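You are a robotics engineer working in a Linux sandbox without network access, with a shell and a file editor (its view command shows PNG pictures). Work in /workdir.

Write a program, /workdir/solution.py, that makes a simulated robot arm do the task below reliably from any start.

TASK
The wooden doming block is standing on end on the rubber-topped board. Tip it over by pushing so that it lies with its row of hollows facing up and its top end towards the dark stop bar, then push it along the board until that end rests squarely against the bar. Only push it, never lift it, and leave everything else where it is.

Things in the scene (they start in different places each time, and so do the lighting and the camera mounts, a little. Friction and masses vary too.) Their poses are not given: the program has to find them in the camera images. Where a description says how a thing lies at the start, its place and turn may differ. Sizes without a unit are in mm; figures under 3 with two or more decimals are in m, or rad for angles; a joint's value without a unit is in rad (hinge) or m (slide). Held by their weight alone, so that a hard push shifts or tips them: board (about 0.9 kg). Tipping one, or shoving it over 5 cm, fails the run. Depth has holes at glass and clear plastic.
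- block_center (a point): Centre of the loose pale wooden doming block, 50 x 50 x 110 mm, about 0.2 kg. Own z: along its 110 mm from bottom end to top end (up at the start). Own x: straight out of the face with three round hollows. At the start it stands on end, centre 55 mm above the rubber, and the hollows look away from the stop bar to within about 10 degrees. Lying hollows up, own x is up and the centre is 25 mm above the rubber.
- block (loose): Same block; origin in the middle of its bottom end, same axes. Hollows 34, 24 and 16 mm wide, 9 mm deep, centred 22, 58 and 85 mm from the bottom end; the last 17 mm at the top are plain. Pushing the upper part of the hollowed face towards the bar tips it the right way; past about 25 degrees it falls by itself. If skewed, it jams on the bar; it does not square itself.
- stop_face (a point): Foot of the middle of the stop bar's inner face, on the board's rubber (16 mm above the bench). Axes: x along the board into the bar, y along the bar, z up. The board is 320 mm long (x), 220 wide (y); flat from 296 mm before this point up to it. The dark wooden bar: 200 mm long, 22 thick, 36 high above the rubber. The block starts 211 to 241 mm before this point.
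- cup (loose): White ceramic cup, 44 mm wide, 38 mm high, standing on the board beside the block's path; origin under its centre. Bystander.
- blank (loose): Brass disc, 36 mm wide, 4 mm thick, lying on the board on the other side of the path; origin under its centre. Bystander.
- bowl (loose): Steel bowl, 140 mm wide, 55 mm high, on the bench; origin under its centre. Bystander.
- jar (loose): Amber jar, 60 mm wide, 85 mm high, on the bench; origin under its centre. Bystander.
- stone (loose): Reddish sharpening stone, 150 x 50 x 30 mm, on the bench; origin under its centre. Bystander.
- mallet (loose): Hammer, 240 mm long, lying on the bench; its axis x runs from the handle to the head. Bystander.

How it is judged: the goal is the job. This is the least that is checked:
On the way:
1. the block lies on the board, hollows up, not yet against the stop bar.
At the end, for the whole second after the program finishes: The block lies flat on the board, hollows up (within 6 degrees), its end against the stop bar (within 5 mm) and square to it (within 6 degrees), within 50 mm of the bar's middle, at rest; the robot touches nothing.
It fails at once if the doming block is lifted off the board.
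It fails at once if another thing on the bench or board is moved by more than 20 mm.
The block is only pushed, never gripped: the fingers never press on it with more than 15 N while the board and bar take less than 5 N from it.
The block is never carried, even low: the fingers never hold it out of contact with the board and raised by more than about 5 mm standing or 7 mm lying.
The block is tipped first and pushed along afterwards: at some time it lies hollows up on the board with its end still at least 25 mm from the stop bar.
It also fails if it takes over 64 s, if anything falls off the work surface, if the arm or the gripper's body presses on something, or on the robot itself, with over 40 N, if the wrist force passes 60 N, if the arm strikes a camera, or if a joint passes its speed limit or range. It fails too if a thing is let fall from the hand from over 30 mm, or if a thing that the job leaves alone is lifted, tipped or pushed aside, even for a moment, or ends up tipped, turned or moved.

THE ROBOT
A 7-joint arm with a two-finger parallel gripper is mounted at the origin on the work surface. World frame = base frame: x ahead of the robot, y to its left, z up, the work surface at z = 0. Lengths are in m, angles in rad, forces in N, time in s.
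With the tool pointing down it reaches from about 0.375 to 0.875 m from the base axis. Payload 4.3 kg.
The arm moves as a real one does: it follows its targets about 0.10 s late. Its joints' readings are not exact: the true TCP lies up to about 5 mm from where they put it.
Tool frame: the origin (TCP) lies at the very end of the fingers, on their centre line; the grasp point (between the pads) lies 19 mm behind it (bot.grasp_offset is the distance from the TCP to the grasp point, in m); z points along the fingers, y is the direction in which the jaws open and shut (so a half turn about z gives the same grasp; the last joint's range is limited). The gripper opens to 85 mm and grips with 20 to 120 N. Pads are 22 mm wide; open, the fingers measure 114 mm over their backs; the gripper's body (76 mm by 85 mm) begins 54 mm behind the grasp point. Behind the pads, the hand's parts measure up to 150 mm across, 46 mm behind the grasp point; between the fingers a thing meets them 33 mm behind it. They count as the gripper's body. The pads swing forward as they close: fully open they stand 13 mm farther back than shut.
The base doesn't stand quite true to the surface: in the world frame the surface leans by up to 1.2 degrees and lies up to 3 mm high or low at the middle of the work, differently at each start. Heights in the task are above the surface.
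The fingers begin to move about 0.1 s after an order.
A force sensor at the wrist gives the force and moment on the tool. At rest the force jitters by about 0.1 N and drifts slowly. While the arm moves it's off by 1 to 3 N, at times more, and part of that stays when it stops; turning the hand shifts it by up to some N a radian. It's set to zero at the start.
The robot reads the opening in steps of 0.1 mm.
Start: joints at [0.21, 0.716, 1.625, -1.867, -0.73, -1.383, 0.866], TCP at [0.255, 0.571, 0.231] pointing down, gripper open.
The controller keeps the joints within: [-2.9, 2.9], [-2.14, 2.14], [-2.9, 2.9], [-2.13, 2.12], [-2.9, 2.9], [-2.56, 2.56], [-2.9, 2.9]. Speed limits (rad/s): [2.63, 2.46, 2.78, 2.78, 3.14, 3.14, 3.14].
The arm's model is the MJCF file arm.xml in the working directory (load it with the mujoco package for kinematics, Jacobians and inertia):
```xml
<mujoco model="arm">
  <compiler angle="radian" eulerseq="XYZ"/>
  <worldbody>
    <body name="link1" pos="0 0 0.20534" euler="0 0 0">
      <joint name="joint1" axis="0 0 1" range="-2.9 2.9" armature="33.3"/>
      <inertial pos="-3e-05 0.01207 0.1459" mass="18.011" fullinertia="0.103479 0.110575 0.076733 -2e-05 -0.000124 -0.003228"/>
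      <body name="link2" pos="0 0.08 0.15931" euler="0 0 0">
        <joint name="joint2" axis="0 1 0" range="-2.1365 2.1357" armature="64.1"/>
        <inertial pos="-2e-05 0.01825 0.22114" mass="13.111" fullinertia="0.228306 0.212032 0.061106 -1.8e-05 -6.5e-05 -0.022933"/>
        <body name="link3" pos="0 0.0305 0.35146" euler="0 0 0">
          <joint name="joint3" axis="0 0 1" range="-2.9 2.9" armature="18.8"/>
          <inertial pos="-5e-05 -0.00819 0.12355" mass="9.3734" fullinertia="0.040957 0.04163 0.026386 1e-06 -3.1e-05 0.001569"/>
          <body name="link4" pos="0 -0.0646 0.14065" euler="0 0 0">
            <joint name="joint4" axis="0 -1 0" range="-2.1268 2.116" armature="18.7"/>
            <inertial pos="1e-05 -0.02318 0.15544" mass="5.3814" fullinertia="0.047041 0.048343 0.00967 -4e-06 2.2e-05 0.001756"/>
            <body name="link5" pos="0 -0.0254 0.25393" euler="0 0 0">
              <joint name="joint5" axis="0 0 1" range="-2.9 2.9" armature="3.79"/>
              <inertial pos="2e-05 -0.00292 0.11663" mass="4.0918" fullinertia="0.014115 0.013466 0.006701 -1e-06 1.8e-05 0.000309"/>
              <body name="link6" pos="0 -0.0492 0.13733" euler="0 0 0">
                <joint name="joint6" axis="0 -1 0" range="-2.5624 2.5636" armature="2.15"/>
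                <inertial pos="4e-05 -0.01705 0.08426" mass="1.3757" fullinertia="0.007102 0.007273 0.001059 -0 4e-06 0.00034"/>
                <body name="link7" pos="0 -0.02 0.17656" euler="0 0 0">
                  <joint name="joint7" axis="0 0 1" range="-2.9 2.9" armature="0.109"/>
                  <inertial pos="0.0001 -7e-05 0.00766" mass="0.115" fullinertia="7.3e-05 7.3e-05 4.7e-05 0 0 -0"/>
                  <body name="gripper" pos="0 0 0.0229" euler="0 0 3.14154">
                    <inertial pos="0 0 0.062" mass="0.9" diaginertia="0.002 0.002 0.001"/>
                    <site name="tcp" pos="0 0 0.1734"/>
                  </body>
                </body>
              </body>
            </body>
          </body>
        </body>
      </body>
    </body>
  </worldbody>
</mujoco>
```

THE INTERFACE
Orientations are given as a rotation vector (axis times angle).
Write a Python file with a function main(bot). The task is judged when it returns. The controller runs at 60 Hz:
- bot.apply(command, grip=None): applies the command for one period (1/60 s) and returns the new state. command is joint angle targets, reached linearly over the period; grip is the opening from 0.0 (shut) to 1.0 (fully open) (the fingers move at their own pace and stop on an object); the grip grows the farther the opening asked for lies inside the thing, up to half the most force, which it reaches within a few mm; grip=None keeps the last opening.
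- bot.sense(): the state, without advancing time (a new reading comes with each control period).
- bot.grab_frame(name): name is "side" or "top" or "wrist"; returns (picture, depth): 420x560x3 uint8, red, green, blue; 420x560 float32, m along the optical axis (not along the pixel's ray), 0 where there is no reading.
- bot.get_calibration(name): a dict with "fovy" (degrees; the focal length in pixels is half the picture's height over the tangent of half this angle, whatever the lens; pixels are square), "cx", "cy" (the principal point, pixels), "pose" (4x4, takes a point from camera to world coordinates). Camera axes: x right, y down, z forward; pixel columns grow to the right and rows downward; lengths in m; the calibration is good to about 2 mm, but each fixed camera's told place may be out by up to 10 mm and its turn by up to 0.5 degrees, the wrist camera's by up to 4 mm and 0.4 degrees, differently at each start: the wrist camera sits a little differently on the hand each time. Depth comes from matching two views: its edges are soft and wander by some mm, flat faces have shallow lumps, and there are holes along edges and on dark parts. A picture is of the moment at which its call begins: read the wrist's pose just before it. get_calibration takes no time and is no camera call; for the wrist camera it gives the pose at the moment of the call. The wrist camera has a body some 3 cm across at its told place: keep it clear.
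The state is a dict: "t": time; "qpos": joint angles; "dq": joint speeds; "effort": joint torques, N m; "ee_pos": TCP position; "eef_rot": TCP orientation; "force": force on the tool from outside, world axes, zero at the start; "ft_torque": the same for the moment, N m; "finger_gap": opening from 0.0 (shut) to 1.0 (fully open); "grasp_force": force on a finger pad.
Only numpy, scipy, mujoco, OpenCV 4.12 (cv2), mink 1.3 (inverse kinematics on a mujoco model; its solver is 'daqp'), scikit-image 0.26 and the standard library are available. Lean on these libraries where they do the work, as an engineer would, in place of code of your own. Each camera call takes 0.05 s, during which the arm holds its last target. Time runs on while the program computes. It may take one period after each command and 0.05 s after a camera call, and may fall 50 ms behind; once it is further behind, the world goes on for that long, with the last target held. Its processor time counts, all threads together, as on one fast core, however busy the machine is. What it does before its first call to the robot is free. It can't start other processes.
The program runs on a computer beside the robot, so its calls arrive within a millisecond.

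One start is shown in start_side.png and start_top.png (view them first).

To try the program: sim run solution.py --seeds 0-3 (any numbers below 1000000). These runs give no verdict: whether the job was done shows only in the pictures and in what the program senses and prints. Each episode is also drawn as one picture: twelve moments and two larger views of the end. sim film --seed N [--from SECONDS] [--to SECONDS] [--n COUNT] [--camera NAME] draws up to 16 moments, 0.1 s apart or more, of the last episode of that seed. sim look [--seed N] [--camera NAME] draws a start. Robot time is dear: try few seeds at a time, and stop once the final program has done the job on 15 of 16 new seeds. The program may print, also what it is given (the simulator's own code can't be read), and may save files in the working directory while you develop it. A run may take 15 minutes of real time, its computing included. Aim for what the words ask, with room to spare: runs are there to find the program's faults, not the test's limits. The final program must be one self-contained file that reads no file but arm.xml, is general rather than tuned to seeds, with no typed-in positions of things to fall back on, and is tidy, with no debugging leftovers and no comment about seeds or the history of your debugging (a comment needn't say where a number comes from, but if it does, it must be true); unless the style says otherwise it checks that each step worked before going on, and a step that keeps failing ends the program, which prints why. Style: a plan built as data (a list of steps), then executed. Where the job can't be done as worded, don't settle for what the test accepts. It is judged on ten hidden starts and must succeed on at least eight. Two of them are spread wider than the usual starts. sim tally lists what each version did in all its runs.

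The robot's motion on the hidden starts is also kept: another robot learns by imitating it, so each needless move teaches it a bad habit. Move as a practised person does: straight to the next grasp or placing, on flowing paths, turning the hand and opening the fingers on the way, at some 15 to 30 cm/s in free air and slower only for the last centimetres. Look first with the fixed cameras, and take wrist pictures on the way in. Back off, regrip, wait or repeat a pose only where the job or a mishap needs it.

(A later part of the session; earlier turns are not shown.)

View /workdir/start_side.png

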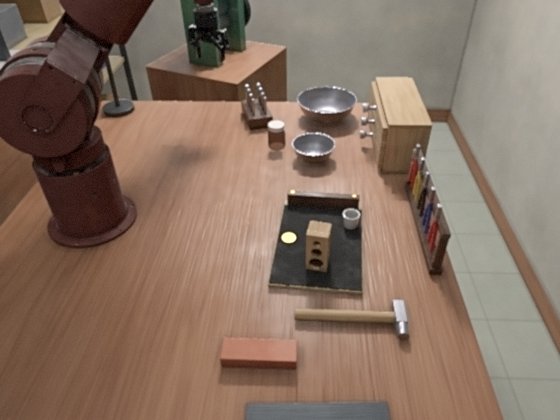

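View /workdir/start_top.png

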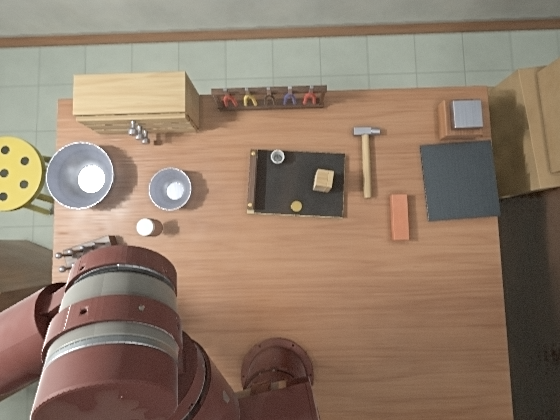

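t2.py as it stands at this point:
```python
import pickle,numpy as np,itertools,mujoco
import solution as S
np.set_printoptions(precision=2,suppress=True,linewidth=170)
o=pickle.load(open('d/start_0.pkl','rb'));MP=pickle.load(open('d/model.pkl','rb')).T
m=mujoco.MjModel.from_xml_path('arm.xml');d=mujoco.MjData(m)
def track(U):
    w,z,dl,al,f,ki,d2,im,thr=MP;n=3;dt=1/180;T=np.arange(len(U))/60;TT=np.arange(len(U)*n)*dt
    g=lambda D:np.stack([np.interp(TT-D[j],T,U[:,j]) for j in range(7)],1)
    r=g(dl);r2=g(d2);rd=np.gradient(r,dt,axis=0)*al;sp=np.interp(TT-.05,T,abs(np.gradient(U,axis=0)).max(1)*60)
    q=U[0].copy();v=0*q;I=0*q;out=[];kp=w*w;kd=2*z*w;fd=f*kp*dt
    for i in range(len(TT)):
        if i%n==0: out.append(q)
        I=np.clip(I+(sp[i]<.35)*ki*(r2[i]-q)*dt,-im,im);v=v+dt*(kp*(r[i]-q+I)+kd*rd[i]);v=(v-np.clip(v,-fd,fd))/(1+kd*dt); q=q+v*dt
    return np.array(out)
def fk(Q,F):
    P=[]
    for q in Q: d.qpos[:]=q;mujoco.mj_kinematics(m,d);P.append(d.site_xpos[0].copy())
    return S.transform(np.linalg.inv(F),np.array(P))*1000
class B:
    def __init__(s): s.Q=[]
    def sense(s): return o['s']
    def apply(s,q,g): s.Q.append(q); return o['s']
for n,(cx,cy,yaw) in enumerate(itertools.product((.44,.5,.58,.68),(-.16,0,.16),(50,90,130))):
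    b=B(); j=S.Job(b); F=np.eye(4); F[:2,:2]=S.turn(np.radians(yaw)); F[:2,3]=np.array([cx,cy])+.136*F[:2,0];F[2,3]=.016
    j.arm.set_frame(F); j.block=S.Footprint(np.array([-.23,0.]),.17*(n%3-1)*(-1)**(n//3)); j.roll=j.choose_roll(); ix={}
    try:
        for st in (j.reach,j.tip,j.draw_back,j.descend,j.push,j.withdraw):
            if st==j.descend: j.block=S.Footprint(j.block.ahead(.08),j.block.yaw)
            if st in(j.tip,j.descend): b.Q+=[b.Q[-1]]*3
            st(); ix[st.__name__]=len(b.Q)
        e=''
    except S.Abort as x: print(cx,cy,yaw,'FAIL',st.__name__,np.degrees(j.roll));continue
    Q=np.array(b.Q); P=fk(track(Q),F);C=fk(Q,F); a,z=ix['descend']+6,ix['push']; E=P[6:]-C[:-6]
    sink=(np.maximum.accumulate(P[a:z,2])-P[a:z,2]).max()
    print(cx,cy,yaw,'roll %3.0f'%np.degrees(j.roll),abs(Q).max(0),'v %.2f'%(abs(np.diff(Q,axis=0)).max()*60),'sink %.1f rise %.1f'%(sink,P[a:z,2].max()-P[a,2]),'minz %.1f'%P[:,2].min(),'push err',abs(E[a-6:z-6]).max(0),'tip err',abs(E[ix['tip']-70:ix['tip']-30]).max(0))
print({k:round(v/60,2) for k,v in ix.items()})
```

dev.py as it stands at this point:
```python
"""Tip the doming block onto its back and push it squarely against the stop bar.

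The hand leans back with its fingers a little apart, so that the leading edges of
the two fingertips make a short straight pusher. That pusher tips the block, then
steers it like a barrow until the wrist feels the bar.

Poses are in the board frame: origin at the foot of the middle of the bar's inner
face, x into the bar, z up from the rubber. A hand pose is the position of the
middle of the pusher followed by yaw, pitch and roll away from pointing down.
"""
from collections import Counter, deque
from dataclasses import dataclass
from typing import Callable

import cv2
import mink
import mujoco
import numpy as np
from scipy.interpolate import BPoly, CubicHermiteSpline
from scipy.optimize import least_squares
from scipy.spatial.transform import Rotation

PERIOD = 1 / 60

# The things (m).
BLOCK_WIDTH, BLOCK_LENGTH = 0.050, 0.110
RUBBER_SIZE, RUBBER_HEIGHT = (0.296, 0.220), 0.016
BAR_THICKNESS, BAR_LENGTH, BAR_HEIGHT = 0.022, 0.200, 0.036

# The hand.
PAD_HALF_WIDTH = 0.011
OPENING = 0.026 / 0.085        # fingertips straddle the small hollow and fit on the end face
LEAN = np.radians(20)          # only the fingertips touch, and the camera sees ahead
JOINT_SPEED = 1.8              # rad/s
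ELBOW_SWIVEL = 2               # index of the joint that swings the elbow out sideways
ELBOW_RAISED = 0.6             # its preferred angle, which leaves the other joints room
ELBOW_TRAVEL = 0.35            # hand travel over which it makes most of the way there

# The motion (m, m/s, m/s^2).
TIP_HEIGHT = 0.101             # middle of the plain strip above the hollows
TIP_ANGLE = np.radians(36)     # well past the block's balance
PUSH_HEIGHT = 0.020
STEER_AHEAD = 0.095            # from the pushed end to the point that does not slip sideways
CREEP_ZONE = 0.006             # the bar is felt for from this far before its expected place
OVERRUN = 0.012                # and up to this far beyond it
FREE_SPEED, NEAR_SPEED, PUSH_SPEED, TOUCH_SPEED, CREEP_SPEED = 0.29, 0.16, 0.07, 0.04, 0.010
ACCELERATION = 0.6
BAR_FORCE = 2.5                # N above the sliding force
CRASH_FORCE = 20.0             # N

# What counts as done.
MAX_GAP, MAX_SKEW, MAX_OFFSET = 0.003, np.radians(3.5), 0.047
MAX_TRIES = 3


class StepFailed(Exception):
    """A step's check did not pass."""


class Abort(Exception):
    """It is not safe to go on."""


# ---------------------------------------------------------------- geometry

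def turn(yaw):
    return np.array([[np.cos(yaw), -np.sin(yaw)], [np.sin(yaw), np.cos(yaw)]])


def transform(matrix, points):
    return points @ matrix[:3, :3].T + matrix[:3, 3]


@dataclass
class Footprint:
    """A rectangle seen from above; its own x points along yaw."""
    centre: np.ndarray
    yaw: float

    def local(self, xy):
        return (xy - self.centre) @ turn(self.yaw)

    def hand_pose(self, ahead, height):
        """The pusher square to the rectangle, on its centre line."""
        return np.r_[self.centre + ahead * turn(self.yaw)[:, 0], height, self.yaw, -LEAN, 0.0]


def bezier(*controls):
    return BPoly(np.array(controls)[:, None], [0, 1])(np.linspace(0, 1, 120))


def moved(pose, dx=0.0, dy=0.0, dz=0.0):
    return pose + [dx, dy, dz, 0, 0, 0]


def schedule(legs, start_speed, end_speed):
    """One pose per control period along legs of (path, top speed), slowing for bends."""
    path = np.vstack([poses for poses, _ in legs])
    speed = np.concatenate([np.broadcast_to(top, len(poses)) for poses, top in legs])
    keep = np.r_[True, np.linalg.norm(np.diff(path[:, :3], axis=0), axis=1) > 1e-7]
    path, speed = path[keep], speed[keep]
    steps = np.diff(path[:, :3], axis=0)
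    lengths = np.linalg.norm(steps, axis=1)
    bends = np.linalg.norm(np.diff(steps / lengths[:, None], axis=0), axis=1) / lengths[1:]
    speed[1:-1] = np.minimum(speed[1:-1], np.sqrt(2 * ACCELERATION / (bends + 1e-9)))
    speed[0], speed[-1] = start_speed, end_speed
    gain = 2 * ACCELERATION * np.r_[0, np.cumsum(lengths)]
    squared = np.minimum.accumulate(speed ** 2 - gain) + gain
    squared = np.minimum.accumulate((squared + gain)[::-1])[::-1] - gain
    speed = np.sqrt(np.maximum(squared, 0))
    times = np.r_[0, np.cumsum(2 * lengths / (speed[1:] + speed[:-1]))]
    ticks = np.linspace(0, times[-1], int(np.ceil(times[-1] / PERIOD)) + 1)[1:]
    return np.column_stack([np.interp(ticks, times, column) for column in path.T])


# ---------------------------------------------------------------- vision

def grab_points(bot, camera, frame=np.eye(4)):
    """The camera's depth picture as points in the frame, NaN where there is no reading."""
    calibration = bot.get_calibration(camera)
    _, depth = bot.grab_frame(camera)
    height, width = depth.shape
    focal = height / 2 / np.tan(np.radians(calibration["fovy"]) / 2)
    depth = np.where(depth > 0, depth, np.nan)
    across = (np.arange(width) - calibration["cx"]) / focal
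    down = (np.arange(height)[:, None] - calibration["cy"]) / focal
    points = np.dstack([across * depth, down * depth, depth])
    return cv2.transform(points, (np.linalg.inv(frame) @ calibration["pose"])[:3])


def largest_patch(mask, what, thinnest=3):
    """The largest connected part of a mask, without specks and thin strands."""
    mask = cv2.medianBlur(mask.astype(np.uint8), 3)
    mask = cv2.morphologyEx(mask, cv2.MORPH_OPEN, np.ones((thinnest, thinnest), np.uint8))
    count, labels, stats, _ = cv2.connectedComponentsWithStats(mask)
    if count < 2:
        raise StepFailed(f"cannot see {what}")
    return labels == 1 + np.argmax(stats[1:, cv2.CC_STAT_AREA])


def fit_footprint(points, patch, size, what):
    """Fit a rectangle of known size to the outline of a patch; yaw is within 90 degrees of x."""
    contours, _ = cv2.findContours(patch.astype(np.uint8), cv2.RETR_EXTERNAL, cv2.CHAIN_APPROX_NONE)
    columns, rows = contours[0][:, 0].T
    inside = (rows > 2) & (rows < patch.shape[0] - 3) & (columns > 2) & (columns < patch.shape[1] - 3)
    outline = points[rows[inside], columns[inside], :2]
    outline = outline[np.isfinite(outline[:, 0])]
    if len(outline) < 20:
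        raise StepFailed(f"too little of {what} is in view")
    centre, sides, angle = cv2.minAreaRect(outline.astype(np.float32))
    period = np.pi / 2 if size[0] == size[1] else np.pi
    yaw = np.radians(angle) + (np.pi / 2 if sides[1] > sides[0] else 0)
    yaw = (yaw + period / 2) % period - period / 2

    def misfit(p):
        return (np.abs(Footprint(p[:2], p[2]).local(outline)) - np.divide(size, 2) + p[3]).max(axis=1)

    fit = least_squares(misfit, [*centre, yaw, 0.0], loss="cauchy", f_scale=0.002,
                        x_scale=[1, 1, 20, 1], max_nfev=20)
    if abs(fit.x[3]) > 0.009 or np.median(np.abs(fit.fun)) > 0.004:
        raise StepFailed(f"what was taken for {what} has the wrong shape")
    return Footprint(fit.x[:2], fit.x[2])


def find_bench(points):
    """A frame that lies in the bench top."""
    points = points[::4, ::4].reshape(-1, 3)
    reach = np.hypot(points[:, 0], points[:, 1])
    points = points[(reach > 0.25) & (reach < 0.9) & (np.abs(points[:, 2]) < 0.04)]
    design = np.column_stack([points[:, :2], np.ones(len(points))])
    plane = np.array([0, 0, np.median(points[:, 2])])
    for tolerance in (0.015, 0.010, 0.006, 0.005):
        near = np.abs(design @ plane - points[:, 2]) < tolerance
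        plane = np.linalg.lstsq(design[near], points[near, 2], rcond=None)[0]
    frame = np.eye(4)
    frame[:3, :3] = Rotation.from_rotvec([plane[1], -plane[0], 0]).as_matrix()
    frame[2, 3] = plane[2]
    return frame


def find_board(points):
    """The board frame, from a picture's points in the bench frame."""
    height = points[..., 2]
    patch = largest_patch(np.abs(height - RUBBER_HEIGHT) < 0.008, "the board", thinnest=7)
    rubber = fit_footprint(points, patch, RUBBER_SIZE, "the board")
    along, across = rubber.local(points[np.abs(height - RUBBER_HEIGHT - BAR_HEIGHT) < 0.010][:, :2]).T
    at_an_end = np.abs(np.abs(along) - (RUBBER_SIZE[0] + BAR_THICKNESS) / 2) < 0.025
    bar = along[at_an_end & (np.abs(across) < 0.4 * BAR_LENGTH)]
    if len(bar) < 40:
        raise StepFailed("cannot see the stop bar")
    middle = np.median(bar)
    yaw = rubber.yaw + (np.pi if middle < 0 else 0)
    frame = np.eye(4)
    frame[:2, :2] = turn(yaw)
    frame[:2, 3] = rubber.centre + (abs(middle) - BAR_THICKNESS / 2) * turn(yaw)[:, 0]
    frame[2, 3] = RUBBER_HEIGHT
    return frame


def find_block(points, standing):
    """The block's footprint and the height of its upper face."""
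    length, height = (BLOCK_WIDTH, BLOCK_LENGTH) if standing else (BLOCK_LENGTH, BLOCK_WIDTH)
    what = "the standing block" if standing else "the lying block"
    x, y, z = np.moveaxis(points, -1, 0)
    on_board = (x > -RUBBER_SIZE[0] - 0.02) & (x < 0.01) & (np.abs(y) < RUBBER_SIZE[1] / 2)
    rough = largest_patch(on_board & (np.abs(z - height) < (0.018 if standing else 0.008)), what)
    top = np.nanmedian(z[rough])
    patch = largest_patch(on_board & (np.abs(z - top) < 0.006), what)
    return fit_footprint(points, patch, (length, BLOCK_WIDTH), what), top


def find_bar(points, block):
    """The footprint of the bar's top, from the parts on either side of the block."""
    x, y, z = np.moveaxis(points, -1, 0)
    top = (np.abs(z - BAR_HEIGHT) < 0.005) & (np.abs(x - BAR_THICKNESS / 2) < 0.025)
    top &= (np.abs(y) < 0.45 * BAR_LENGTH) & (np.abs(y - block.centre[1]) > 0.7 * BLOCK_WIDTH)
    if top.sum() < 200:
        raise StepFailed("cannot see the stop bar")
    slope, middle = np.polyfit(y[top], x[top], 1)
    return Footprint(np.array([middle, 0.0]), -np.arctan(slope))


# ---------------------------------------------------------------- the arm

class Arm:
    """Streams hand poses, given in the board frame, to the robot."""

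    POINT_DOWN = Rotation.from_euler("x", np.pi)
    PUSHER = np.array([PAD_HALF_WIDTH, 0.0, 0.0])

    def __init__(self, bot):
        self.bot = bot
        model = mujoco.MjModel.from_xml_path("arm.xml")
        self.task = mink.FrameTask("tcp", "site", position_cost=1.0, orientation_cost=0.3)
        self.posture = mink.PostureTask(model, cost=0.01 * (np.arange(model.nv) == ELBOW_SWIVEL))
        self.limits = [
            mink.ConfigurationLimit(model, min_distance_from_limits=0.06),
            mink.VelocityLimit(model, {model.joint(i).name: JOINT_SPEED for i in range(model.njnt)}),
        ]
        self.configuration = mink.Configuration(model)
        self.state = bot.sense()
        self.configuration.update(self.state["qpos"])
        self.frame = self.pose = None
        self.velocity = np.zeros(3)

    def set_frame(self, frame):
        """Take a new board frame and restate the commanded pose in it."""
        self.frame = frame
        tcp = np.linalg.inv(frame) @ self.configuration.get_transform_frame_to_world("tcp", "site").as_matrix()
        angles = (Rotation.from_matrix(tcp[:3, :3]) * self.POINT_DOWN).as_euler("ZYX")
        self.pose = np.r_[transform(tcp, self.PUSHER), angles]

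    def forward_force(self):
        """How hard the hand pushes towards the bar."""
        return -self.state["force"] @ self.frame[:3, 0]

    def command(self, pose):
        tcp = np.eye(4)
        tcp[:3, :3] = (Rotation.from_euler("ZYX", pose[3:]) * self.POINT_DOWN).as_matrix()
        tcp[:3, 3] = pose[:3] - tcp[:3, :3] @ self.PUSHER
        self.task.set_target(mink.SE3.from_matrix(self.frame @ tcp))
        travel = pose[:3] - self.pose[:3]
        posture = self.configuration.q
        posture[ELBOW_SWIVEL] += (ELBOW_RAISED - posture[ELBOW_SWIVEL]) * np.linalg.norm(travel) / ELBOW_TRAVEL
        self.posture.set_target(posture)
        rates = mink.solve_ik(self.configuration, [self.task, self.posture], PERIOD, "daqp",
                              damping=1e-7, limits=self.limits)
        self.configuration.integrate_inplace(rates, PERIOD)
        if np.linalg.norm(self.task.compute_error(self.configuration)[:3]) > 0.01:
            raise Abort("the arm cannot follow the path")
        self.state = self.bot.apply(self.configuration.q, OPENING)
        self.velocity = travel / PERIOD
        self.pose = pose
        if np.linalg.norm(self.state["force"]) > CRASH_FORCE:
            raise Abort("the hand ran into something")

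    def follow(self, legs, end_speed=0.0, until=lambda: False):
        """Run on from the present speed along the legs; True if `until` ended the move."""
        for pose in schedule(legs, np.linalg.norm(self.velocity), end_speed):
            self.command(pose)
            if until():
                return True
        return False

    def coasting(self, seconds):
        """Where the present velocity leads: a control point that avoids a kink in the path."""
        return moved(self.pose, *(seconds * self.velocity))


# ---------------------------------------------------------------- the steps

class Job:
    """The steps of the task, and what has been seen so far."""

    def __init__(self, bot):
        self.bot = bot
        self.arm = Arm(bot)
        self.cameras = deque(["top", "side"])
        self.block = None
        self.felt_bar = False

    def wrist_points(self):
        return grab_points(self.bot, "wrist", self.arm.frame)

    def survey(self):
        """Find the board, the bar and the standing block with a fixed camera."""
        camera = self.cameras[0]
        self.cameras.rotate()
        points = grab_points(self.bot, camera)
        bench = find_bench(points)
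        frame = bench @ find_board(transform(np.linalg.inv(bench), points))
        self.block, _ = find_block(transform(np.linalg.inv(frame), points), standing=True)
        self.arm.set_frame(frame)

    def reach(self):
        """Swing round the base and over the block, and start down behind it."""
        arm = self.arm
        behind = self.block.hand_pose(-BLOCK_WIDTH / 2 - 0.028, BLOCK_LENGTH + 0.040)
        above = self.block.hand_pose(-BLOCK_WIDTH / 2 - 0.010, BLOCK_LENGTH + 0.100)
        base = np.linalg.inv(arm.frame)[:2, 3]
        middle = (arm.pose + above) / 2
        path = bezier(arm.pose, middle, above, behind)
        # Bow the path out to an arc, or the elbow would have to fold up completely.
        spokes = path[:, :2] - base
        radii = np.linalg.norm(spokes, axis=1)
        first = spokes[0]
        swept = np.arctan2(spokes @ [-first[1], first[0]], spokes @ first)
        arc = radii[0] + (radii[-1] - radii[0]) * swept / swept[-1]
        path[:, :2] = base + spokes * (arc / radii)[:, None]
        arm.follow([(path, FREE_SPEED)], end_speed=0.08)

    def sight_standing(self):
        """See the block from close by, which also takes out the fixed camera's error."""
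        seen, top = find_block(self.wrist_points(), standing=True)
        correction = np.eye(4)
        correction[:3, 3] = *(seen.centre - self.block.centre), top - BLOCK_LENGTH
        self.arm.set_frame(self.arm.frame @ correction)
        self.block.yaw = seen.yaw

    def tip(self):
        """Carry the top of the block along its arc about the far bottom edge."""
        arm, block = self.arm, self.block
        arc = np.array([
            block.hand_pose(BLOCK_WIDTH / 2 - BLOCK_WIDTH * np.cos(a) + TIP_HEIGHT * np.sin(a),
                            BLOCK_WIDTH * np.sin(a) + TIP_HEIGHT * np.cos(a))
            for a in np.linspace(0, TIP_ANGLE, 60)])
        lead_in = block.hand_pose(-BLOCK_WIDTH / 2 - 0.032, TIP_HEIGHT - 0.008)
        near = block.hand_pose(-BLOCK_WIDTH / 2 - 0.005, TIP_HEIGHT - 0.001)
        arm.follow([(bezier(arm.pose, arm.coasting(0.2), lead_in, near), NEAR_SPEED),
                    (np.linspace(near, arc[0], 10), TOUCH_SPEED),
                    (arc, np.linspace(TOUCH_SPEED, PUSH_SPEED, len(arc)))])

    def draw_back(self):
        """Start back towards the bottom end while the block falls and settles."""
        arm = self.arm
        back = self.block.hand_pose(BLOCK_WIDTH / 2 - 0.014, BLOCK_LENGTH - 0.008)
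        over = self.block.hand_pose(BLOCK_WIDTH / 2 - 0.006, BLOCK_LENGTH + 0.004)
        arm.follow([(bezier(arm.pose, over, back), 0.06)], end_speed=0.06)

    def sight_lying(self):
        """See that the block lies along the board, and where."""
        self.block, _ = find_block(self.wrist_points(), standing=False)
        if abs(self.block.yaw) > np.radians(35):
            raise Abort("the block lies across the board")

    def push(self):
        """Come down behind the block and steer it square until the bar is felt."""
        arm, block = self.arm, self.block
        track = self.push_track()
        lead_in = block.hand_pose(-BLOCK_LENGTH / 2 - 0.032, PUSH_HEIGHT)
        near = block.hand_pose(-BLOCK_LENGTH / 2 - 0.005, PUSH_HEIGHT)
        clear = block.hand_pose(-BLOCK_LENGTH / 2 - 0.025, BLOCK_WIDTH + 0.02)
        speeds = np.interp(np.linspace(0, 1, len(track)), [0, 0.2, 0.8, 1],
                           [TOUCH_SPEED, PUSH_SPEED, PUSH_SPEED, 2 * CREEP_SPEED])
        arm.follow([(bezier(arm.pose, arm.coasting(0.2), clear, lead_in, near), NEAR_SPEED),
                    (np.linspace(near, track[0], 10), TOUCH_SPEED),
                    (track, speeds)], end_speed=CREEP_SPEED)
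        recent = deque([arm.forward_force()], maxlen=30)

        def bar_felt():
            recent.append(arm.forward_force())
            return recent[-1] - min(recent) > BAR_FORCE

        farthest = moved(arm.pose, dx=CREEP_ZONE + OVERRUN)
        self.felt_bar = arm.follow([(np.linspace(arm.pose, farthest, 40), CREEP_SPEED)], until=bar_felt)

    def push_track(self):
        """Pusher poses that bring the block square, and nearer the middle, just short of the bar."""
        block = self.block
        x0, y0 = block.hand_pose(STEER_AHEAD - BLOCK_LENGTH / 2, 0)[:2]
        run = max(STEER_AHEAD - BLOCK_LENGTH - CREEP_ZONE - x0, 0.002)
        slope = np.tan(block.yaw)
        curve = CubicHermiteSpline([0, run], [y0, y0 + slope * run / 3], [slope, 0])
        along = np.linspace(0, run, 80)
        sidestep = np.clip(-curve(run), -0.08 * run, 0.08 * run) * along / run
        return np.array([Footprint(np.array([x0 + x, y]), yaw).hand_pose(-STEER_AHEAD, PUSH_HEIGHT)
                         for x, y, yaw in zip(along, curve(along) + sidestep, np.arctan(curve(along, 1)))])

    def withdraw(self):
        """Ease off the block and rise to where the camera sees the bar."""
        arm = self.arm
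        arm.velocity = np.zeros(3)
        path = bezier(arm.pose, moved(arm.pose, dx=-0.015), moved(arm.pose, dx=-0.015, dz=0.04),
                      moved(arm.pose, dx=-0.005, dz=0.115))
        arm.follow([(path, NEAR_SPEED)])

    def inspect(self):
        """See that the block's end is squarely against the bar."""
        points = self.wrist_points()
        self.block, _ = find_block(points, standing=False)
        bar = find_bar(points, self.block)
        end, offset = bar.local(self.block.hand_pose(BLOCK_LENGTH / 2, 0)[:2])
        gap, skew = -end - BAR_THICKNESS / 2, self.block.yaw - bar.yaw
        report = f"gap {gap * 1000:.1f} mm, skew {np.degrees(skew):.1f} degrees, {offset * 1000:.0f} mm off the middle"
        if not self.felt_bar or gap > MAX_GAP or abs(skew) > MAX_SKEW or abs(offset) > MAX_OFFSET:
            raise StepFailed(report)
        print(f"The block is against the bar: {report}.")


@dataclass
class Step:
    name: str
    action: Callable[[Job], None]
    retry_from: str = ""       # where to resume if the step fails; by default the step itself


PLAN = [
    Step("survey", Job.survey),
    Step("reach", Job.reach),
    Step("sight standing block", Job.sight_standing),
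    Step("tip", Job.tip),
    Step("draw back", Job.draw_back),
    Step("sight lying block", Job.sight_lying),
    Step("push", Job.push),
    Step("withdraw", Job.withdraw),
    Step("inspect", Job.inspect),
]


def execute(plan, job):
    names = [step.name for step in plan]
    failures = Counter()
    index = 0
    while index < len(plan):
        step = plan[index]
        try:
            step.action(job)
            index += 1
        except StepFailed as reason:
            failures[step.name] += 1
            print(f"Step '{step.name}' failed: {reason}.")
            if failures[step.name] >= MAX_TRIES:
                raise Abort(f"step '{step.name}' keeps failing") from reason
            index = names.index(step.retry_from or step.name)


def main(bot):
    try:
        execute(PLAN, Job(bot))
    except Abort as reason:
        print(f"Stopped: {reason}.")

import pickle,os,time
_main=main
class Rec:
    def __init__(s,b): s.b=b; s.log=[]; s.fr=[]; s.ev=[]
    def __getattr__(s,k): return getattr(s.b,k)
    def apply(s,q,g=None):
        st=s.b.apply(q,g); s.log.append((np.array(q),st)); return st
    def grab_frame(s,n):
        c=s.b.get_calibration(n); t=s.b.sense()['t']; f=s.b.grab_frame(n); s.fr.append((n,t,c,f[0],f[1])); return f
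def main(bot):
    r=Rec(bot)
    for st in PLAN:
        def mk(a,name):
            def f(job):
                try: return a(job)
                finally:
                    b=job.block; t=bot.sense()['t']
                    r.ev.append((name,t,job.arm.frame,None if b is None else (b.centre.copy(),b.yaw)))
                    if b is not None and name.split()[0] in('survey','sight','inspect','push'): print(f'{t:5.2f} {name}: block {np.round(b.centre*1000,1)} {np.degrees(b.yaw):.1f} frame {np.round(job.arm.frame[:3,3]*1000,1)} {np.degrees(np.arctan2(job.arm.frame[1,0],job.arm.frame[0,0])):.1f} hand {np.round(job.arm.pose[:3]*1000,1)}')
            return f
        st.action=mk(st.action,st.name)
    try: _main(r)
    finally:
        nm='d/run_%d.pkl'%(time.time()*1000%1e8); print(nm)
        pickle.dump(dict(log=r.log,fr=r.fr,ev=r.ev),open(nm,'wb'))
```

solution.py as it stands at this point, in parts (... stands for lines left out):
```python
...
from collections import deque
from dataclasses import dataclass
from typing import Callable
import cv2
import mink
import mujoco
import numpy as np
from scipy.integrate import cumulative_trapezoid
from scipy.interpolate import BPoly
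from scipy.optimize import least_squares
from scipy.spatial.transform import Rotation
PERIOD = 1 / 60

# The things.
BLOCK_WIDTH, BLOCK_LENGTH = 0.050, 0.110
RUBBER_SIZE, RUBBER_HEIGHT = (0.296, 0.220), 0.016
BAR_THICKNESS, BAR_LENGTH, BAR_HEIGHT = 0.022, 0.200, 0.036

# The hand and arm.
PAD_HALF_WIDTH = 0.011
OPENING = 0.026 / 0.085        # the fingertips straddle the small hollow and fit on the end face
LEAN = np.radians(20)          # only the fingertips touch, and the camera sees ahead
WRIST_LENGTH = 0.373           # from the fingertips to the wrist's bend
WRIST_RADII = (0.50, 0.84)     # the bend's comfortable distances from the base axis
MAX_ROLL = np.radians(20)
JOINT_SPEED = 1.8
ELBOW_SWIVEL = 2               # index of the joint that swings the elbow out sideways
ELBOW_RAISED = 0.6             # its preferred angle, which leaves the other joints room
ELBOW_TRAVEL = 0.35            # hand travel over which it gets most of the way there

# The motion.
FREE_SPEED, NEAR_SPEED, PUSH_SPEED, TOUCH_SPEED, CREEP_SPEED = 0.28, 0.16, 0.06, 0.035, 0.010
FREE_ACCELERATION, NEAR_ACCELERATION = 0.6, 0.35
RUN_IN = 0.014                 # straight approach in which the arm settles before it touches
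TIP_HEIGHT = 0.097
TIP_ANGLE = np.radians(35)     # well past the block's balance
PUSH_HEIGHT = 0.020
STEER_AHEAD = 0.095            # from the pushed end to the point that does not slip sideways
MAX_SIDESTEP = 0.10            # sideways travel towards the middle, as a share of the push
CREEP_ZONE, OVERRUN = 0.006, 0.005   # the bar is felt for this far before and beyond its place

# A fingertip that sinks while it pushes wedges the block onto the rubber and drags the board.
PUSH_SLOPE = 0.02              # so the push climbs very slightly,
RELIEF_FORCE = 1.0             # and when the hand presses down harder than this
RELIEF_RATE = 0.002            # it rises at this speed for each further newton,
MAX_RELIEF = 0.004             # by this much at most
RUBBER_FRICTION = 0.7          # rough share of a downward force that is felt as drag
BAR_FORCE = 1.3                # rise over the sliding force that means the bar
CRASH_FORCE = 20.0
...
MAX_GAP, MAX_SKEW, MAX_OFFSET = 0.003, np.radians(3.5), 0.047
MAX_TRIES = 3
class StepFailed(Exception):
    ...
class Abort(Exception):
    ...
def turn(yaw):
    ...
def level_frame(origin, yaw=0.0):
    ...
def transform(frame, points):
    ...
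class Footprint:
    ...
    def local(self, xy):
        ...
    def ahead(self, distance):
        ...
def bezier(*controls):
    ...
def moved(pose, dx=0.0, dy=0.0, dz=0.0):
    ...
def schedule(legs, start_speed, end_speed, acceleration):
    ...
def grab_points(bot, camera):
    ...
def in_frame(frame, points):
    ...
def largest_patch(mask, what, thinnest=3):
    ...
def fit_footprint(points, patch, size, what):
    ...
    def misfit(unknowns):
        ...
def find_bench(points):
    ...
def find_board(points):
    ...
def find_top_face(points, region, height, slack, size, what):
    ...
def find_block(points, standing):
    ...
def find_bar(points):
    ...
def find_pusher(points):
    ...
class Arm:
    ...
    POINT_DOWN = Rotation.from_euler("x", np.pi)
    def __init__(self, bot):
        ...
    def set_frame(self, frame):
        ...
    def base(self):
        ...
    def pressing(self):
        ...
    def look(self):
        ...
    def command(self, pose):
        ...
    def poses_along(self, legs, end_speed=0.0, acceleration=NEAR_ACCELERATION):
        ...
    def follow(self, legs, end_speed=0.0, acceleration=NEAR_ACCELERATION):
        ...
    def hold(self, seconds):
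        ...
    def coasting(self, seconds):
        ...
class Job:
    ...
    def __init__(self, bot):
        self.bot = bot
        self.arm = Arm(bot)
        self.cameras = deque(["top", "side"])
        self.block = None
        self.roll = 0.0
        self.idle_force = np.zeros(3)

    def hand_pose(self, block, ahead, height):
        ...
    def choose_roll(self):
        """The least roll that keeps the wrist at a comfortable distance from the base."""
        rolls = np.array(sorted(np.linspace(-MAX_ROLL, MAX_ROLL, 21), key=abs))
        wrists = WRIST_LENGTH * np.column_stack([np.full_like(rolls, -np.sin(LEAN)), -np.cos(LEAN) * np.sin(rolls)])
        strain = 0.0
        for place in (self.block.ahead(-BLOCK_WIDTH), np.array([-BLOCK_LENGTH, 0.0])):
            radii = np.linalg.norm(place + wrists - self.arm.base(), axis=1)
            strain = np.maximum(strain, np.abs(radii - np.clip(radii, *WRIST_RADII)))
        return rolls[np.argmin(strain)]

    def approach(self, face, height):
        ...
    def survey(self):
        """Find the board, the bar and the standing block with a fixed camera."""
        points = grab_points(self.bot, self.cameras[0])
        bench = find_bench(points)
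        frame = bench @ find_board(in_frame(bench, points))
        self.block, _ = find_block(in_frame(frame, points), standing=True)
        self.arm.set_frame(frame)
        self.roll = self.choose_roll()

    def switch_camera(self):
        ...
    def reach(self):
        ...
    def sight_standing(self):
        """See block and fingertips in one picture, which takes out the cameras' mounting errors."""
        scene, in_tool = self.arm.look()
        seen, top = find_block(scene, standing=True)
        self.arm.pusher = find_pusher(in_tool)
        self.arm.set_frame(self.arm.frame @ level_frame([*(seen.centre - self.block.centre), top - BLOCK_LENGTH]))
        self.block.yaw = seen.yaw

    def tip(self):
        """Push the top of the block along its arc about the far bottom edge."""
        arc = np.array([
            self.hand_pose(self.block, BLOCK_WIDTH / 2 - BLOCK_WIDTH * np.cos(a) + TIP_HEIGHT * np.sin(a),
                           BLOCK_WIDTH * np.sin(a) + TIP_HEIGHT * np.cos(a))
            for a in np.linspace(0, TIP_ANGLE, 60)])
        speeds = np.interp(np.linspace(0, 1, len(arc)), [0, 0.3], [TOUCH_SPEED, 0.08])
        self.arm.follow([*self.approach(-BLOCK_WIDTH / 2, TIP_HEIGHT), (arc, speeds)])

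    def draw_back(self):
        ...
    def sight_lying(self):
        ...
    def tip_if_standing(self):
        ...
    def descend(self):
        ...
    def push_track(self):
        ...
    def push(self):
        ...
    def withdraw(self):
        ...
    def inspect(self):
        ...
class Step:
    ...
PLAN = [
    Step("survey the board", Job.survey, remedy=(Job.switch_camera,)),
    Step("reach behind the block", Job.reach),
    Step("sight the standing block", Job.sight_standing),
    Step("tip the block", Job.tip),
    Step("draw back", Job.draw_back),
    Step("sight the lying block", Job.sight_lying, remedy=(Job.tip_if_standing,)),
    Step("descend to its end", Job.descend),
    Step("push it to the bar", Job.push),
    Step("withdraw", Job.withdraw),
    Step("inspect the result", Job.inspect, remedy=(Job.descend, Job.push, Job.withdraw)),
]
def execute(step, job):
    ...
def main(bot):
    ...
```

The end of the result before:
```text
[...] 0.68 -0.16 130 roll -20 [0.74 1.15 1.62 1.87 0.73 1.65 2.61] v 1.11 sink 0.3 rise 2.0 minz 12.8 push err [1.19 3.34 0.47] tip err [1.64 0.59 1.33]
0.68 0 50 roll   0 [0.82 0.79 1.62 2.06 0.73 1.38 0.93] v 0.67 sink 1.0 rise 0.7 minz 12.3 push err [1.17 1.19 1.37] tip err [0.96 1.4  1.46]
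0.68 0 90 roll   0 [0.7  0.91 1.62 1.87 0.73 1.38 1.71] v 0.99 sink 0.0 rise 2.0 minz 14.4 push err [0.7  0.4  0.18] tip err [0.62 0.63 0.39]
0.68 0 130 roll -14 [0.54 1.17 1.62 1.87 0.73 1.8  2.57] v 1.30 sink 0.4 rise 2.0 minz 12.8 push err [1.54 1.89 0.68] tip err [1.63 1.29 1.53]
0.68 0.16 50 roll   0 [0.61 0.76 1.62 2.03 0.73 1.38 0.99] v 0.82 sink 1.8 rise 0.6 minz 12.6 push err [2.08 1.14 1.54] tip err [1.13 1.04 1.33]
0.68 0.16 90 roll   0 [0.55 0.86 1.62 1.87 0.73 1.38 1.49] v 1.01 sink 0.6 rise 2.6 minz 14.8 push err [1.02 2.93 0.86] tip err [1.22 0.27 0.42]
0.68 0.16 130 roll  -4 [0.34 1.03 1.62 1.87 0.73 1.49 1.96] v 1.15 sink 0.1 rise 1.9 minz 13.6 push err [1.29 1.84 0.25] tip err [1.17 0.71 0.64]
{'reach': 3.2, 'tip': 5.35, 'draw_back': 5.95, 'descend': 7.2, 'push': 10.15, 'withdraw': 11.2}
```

```bash
cd /workdir; python - <<'E'
s=open('solution.py').read()
s=s.replace("WRIST_RADII = (0.50, 0.84) ","WRIST_RADII = (0.46, 0.85) ").replace("MAX_ROLL = np.radians(20)","MAX_ROLL = np.radians(12)").replace("MAX_ROLL, 21)","MAX_ROLL, 13)")
s=s.replace("TIP_HEIGHT = 0.097","TIP_HEIGHT = 0.096").replace("PUSH_HEIGHT = 0.020","PUSH_HEIGHT = 0.022")
open('solution.py','w').write(s)
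E
python t2.py | cut -c1-125
python - <<'E'
import pickle,numpy as np,sys,time
sys.path.insert(0,'/workdir')
import solution as S
o=pickle.load(open('/workdir/d/run_23693550.pkl','rb'))
ts=np.array([s['t'] for _,s in o['log']])
class B:
    def sense(s): return st
    def get_calibration(s,n): return c
    def grab_frame(s,n): return im,d
for i,(n,t,c,im,d) in enumerate(o['fr'][1:]):
    st=o['log'][np.argmin(abs(ts-t))][1]; a=S.Arm(B()); a.frame=o['ev'][-1][2]
    t0=time.process_time();sc,it=a.look();t1=time.process_time();print(S.find_block(sc,i==0));t2=time.process_time();print(S.find_pusher(it));print(t1-t0,t2-t1,time.process_time()-t2)
    if i==2: print(S.find_bar(sc))
E
```

```text
0.44 -0.16 50 roll   4 [1.19 0.71 1.62 2.07 0.73 1.38 1.88] v 0.83 sink 0.8 rise 1.7 minz 17.0 push err [2.04 4.19 1.17] tip 
0.44 -0.16 90 roll   0 [1.15 0.73 1.62 2.07 0.73 1.38 2.1 ] v 1.05 sink 0.1 rise 1.8 minz 16.7 push err [0.87 0.87 0.19] tip 
0.44 -0.16 130 roll   0 [0.84 0.85 1.62 1.99 0.73 1.5  2.59] v 1.38 sink 0.2 rise 1.9 minz 16.0 push err [1.31 1.79 0.28] tip
0.44 0 50 roll  12 [0.79 0.71 1.62 2.07 0.74 1.38 1.9 ] v 1.11 sink 1.4 rise 1.9 minz 17.3 push err [2.96 3.06 1.1 ] tip err 
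0.44 0 90 roll   2 [0.99 0.71 1.62 2.07 0.73 1.38 1.97] v 1.13 sink 0.0 rise 2.2 minz 16.1 push err [1.58 2.02 0.36] tip err 
0.44 0 130 roll   0 [0.76 0.74 1.62 2.05 0.73 1.38 2.2 ] v 1.33 sink 0.1 rise 1.9 minz 16.6 push err [0.89 0.53 0.14] tip err
0.44 0.16 50 roll  12 [0.61 1.31 1.62 2.07 1.63 1.65 2.24] v 1.80 sink 0.1 rise 3.6 minz 14.1 push err [4.73 4.37 1.69] tip e
0.44 0.16 90 roll   4 [0.68 0.71 1.62 2.07 0.73 1.38 1.85] v 1.32 sink 0.1 rise 1.8 minz 17.0 push err [1.78 0.32 0.18] tip e
0.44 0.16 130 roll   0 [0.48 0.75 1.62 2.07 0.73 1.38 2.15] v 1.64 sink 1.0 rise 1.8 minz 16.6 push err [2.55 6.74 1.22] tip 
0.5 -0.16 50 roll   0 [1.26 0.71 1.62 2.07 0.73 1.38 1.77] v 0.82 sink 0.0 rise 2.6 minz 16.0 push err [2.48 0.99 0.35] tip e
0.5 -0.16 90 roll   0 [1.07 0.78 1.62 1.93 0.73 1.38 2.03] v 1.02 sink 0.1 rise 1.9 minz 16.5 push err [0.87 0.59 0.19] tip e
0.5 -0.16 130 roll   0 [0.81 0.9  1.62 1.88 0.73 1.52 2.36] v 1.20 sink 0.2 rise 1.9 minz 15.8 push err [1.39 0.74 0.24] tip 
0.5 0 50 roll  12 [0.67 0.71 1.62 2.07 0.73 1.38 1.63] v 1.02 sink 0.7 rise 1.7 minz 17.5 push err [1.89 2.44 1.29] tip err [
0.5 0 90 roll   0 [0.93 0.71 1.62 2.07 0.73 1.38 1.87] v 1.08 sink 0.3 rise 1.7 minz 16.8 push err [0.82 1.45 0.5 ] tip err [
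0.5 0 130 roll   0 [0.59 0.85 1.62 1.96 0.73 1.45 2.37] v 1.43 sink 0.2 rise 1.9 minz 16.1 push err [2.21 2.83 0.31] tip err 
0.5 0.16 50 roll  12 [0.3  0.71 1.62 2.07 0.73 1.38 1.62] v 1.43 sink 1.1 rise 2.4 minz 17.5 push err [3.28 3.86 1.16] tip er
0.5 0.16 90 roll   0 [0.72 0.71 1.62 2.07 0.73 1.38 1.65] v 1.14 sink 0.1 rise 2.1 minz 16.7 push err [1.21 1.4  0.32] tip er
0.5 0.16 130 roll   0 [0.52 0.78 1.62 1.92 0.73 1.38 1.92] v 1.36 sink 0.1 rise 1.9 minz 16.6 push err [1.05 1.75 0.26] tip e
0.58 -0.16 50 roll   0 [1.17 0.72 1.62 2.05 0.73 1.38 1.36] v 0.68 sink 0.8 rise 1.4 minz 16.5 push err [1.12 2.02 1.35] tip 
0.58 -0.16 90 roll   0 [0.95 0.88 1.62 1.88 0.73 1.38 1.96] v 1.00 sink 0.1 rise 1.9 minz 16.3 push err [0.88 0.57 0.22] tip 
0.58 -0.16 130 roll   0 [0.7  1.13 1.62 1.87 0.73 1.88 2.63] v 1.27 sink 0.4 rise 2.0 minz 15.0 push err [1.41 1.28 0.51] tip
0.58 0 50 roll   0 [0.95 0.71 1.62 2.07 0.73 1.38 1.53] v 0.85 sink 1.5 rise 2.6 minz 16.6 push err [4.5  3.29 0.93] tip err 
0.58 0 90 roll   0 [0.83 0.77 1.62 1.91 0.73 1.38 1.78] v 1.03 sink 0.0 rise 1.9 minz 16.7 push err [0.65 0.41 0.14] tip err 
0.58 0 130 roll   0 [0.59 0.93 1.62 1.87 0.73 1.48 2.11] v 1.21 sink 0.2 rise 1.9 minz 15.9 push err [0.92 0.55 0.22] tip err
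0.58 0.16 50 roll  12 [0.33 0.74 1.62 2.07 0.73 1.38 1.24] v 1.08 sink 0.8 rise 0.8 minz 15.7 push err [1.77 1.69 1.26] tip e
0.58 0.16 90 roll   0 [0.65 0.73 1.62 1.95 0.73 1.38 1.56] v 1.08 sink 0.2 rise 2.5 minz 16.9 push err [1.06 3.12 0.78] tip e
0.58 0.16 130 roll   0 [0.33 0.95 1.62 1.87 0.73 1.53 2.16] v 1.43 sink 0.3 rise 1.9 minz 15.7 push err [0.92 1.1  0.4 ] tip 
0.68 -0.16 50 roll   0 [1.   0.81 1.62 1.88 0.73 1.38 1.48] v 0.80 sink 0.6 rise 2.3 minz 16.8 push err [0.89 2.82 0.47] tip 
0.68 -0.16 90 roll   0 [0.79 1.02 1.62 1.87 0.73 1.51 1.9 ] v 0.95 sink 0.1 rise 1.9 minz 15.8 push err [0.93 0.57 0.29] tip 
0.68 -0.16 130 roll -12 [0.82 1.23 1.62 1.87 0.73 1.91 2.41] v 1.80 sink 0.3 rise 2.1 minz 14.3 push err [1.08 3.84 0.59] tip
0.68 0 50 roll   0 [0.82 0.79 1.62 2.06 0.73 1.38 0.93] v 0.67 sink 1.0 rise 0.7 minz 14.3 push err [1.17 1.19 1.34] tip err 
0.68 0 90 roll   0 [0.7  0.91 1.62 1.87 0.73 1.38 1.71] v 0.99 sink 0.0 rise 2.0 minz 16.4 push err [0.7  0.4  0.18] tip err 
0.68 0 130 roll -10 [0.37 1.84 1.62 1.87 0.73 2.5  2.78] v 1.80 sink 0.5 rise 1.0 minz 16.7 push err [0.32 1.23 1.04] tip err
0.68 0.16 50 roll   0 [0.61 0.76 1.62 2.03 0.73 1.38 0.99] v 0.82 sink 1.7 rise 0.7 minz 14.7 push err [2.07 1.15 1.51] tip e
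0.68 0.16 90 roll   0 [0.55 0.86 1.62 1.87 0.73 1.38 1.49] v 1.01 sink 0.6 rise 2.6 minz 16.8 push err [1.02 2.93 0.87] tip e
0.68 0.16 130 roll   0 [0.29 1.07 1.62 1.87 0.73 1.61 1.93] v 1.18 sink 0.2 rise 1.9 minz 15.4 push err [1.15 1.69 0.36] tip 
{'reach': 3.2, 'tip': 5.35, 'draw_back': 5.93, 'descend': 7.17, 'push': 10.12, 'withdraw': 11.17}
(Footprint(centre=array([-0.22032333,  0.00551476]), yaw=np.float64(-0.15301176719517867)), np.float64(0.10999044086751411))
[ 0.00812068  0.00123127 -0.00417018]
0.01976299699999995 0.01870518500000018 0.009159044999999866
(Footprint(centre=array([-0.14337935, -0.00579459]), yaw=np.float64(-0.16156580920145786)), np.float64(0.04926863753438583))
[ 0.00812479  0.00127255 -0.00276304]
0.01989769100000016 0.013010025999999897 0.007538161000000043
(Footprint(centre=array([-0.05095332, -0.0092557 ]), yaw=np.float64(0.0051160952663462066)), np.float64(0.0492682177646758))
[ 0.00821018  0.0012142  -0.00324836]
0.007065571999999909 0.01417646600000011 0.00746700999999983
Footprint(centre=array([ 0.01480774, -0.00516054]), yaw=np.float64(-0.030879733876596174))
```

```bash
cd /workdir; python - <<'E'
s=open('solution.py').read()
s=s.replace("WRIST_RADII = (0.46, 0.85) ","WRIST_RADII = (0.47, 0.83) ").replace("MAX_ROLL = np.radians(12)","MAX_ROLL = np.radians(20)").replace("MAX_ROLL, 13)","MAX_ROLL, 21)")
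s=s.replace("PUSH_HEIGHT = 0.022","PUSH_HEIGHT = 0.020")
s=s.replace("TIP_HEIGHT = 0.096","TIP_HEIGHT = 0.098             # of the higher fingertip").replace("PUSH_HEIGHT = 0.020","PUSH_HEIGHT = 0.020            # of the lower fingertip")
s=s.replace("PAD_HALF_WIDTH = 0.011\n","PAD_HALF_WIDTH = 0.011\nPUSHER_HALF_SPAN = 0.025\n")
s=s.replace("        self.roll = 0.0\n","        self.roll, self.tip_height, self.push_height = 0.0, TIP_HEIGHT, PUSH_HEIGHT\n")
s=s.replace("        return rolls[np.argmin(strain)]\n","""        self.roll = rolls[np.argmin(strain)]
        stagger = PUSHER_HALF_SPAN * abs(np.sin(self.roll))
        self.tip_height, self.push_height = TIP_HEIGHT - stagger, PUSH_HEIGHT + stagger
""").replace("self.roll = self.choose_roll()","self.choose_roll()").replace('"""The least roll that keeps the wrist at a comfortable distance from the base."""','"""Roll the hand no more than keeps the wrist at a comfortable distance from the base."""')
a=s.index("    def tip(self)")
s=s[:a]+s[a:].replace("TIP_HEIGHT","self.tip_height").replace("PUSH_HEIGHT","self.push_height")
open('solution.py','w').write(s)
E
sed -i 's/j.roll=j.choose_roll()/j.choose_roll()/' t2.py; python t2.py | cut -c1-125 | grep -v "roll   0"
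cat >> wrap.txt <<'E'
        F=r.ev[-1][2]; T=np.array([s['t'] for _,s in r.log]); f=-np.array([s['force'] for _,s in r.log])@F[:3,:3]
        tt={}
        for n,t,_,_ in r.ev: tt.setdefault(n.split()[0],t)
        if 'push' in tt:
            k=(T>tt['descend'])&(T<tt['push']-.3); p=np.array([s['ee_pos'] for _,s in r.log])@F[:3,2]
            print('push fx med/max %.1f %.1f down med/max %.1f %.1f; end fx max %.1f; rise %.1f'%(np.median(f[k,0]),f[k,0].max(),np.median(-f[k,2]),(-f[k,2]).max(),f[T>tt['push']-.3,0].max(),1000*(p[k][-1]-p[k][0])),'gaps',np.round(np.diff(T)[np.diff(T)>.02],2))
E
sed -i "s/'inspect','push')/'inspect','push','descend')/" wrap.txt
cat solution.py wrap.txt > dev.py; sim run dev.py --seeds 2;  sim run dev.py --seeds 102;  sim run dev.py --seeds 127
```

```text
0.44 -0.16 50 roll   6 [1.26 0.71 1.62 2.07 0.73 1.38 1.77] v 0.78 sink 0.6 rise 1.8 minz 17.4 push err [2.12 3.89 0.96] tip 
0.44 0 50 roll  20 [1.06 0.71 1.62 2.07 0.73 1.38 1.56] v 1.10 sink 0.4 rise 2.3 minz 23.6 push err [3.14 3.41 0.68] tip err 
0.44 0 90 roll   4 [0.97 0.71 1.62 2.07 0.73 1.38 1.89] v 1.15 sink 0.0 rise 2.2 minz 15.5 push err [1.68 1.64 0.26] tip err 
0.44 0.16 50 roll  20 [0.25 0.8  1.62 2.07 1.21 1.38 1.99] v 1.80 sink 0.8 rise 2.0 minz 24.0 push err [2.81 1.36 0.63] tip e
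0.44 0.16 90 roll   6 [0.74 0.71 1.62 2.07 0.73 1.38 1.75] v 1.27 sink 0.1 rise 1.6 minz 17.6 push err [1.75 1.11 0.3 ] tip e
0.5 0 50 roll  16 [0.83 0.71 1.62 2.07 0.73 1.38 1.52] v 0.96 sink 0.8 rise 1.4 minz 22.0 push err [1.65 2.3  1.25] tip err [
0.5 0.16 50 roll  20 [0.62 0.71 1.62 2.07 0.73 1.38 1.39] v 1.16 sink 1.1 rise 1.9 minz 23.1 push err [2.35 3.31 1.17] tip er
0.58 -0.16 130 roll  -6 [0.75 1.1  1.62 1.87 0.73 1.8  2.67] v 1.24 sink 0.4 rise 1.9 minz 15.6 push err [1.53 1.25 0.52] tip
0.58 0 50 roll   2 [0.95 0.71 1.62 2.07 0.73 1.38 1.45] v 0.84 sink 1.5 rise 1.7 minz 15.0 push err [5.05 3.06 1.08] tip err 
0.58 0.16 50 roll  14 [0.41 0.74 1.62 2.07 0.73 1.38 1.21] v 1.07 sink 0.8 rise 0.8 minz 19.7 push err [1.73 1.69 1.23] tip e
0.68 -0.16 130 roll -20 [0.74 1.16 1.62 1.87 0.73 1.65 2.61] v 1.11 sink 0.3 rise 2.0 minz 21.0 push err [1.18 3.38 0.51] tip
0.68 0 130 roll -16 [0.55 1.16 1.62 1.87 0.73 1.75 2.58] v 1.24 sink 0.4 rise 2.0 minz 19.5 push err [1.57 1.89 0.68] tip err
0.68 0.16 130 roll  -6 [0.36 1.01 1.62 1.87 0.73 1.43 1.98] v 1.14 sink 0.1 rise 1.9 minz 16.1 push err [1.35 1.88 0.24] tip 
{'reach': 3.2, 'tip': 5.33, 'draw_back': 5.92, 'descend': 7.13, 'push': 10.08, 'withdraw': 11.13}
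seed 2: ran (12.35 s)
  peaks (forces smoothed over 0.04 s; joint_speed as a share of its limit): {'wrist_N': 8.44, 'joint_speed': 0.24}
  printed:
     0.05 survey the board: block [-220.6    5.4] -10.6 frame [655.1  75.5  20.6] 62.5 hand [268.7 584.4 205.9]
     3.58 sight the standing block: block [-220.6    5.4] -9.2 frame [649.2  70.3  18.7] 62.5 hand [-271.5   12.2  159.1]
     6.35 sight the lying block: block [-144.    -6.8] -9.8 frame [649.2  70.3  18.7] 62.5 hand [-217.6    5.    98. ]
     7.53 descend to its end: block [-144.    -6.8] -9.8 frame [649.2  70.3  18.7] 62.5 hand [-198.2    2.5   20. ]
     9.95 push it to the bar: block [-53.3 -12.4] 0.0 frame [649.2  70.3  18.7] 62.5 hand [-108.3  -12.4   24.3]
    The block is against the bar: gap -0.5 mm, skew 1.1 deg, -6 mm off the middle.
    11.05 inspect the result: block [-54.5  -7.1] 1.1 frame [656.   71.   18.8] 60.9 hand [-121.8  -10.1  139.3]
    d/run_24135466.pkl
    push fx med/max 1.3 7.0 down med/max -0.6 7.8; end fx max 5.1; rise 4.3 gaps [0.07 0.07]
seed 2 drawn, picture: /workdir/pics/film_5_2.png
1 run
seed 102: ran (11.67 s)
  peaks (forces smoothed over 0.04 s; joint_speed as a share of its limit): {'wrist_N': 4.52, 'joint_speed': 0.35}
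  printed:
     0.05 survey the board: block [-218.9    1.2] 5.6 frame [536.5 236.1  20.4] 76.1 hand [271.1 352.  206.2]
     2.98 sight the standing block: block [-218.9    1.2] 0.5 frame [532.4 231.4  18.4] 76.1 hand [-267.    -6.9  158.9]
     5.77 sight the lying block: block [-141.9    0.4] -0.7 frame [532.4 231.4  18.4] 76.1 hand [-215.9    1.2   98. ]
     6.95 descend to its end: block [-141.9    0.4] -0.7 frame [532.4 231.4  18.4] 76.1 hand [-196.9    1.    20.9]
     9.27 push it to the bar: block [-53.7   0. ] 0.0 frame [532.4 231.4  18.4] 76.1 hand [-108.7    0.    22.6]
    The block is against the bar: gap -0.5 mm, skew 1.0 deg, 0 mm off the middle.
    10.37 inspect the result: block [-54.5  -0.5] 1.0 frame [532.9 233.8  18.5] 75.4 hand [-121.1   -1.6  137.6]
    d/run_24148847.pkl
    push fx med/max 1.1 3.9 down med/max -1.2 0.5; end fx max 5.0; rise 2.1 gaps [0.07 0.07]
seed 102 drawn, picture: /workdir/pics/film_6_102.png
1 run
seed 127: ran (12.83 s)
  peaks (forces smoothed over 0.04 s; joint_speed as a share of its limit): {'wrist_N': 2.83, 'joint_speed': 0.35}
  printed:
     0.05 survey the board: block [-231.4    2.2] -1.8 frame [553.6  23.3  17.2] 118.1 hand [628.7  -6.3 218. ]
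     4.10 sight the standing block: block [-231.4    2.2] 5.0 frame [550.6  16.9  15.3] 118.1 hand [-283.5   -1.2  158.3]
     6.87 sight the lying block: block [-152.     9.6] 4.7 frame [550.6  16.9  15.3] 118.1 hand [-228.4    2.4   98. ]
     8.05 descend to its end: block [-152.     9.6] 4.7 frame [550.6  16.9  15.3] 118.1 hand [-206.8    5.1   20. ]
    10.43 push it to the bar: block [-55.1   7.6] 0.0 frame [550.6  16.9  15.3] 118.1 hand [-110.1    7.6   22.3]
    The block is against the bar: gap -1.2 mm, skew 1.0 deg, 9 mm off the middle.
    11.53 inspect the result: block [-53.8   8.2] 1.0 frame [551.6  17.1  15.4] 117.3 hand [-119.9    6.9  137.3]
    d/run_24163297.pkl
    push fx med/max 1.3 2.6 down med/max -0.5 2.1; end fx max 3.8; rise 1.1 gaps [0.07 0.07]
seed 127 drawn, picture: /workdir/pics/film_7_127.png
1 run
```

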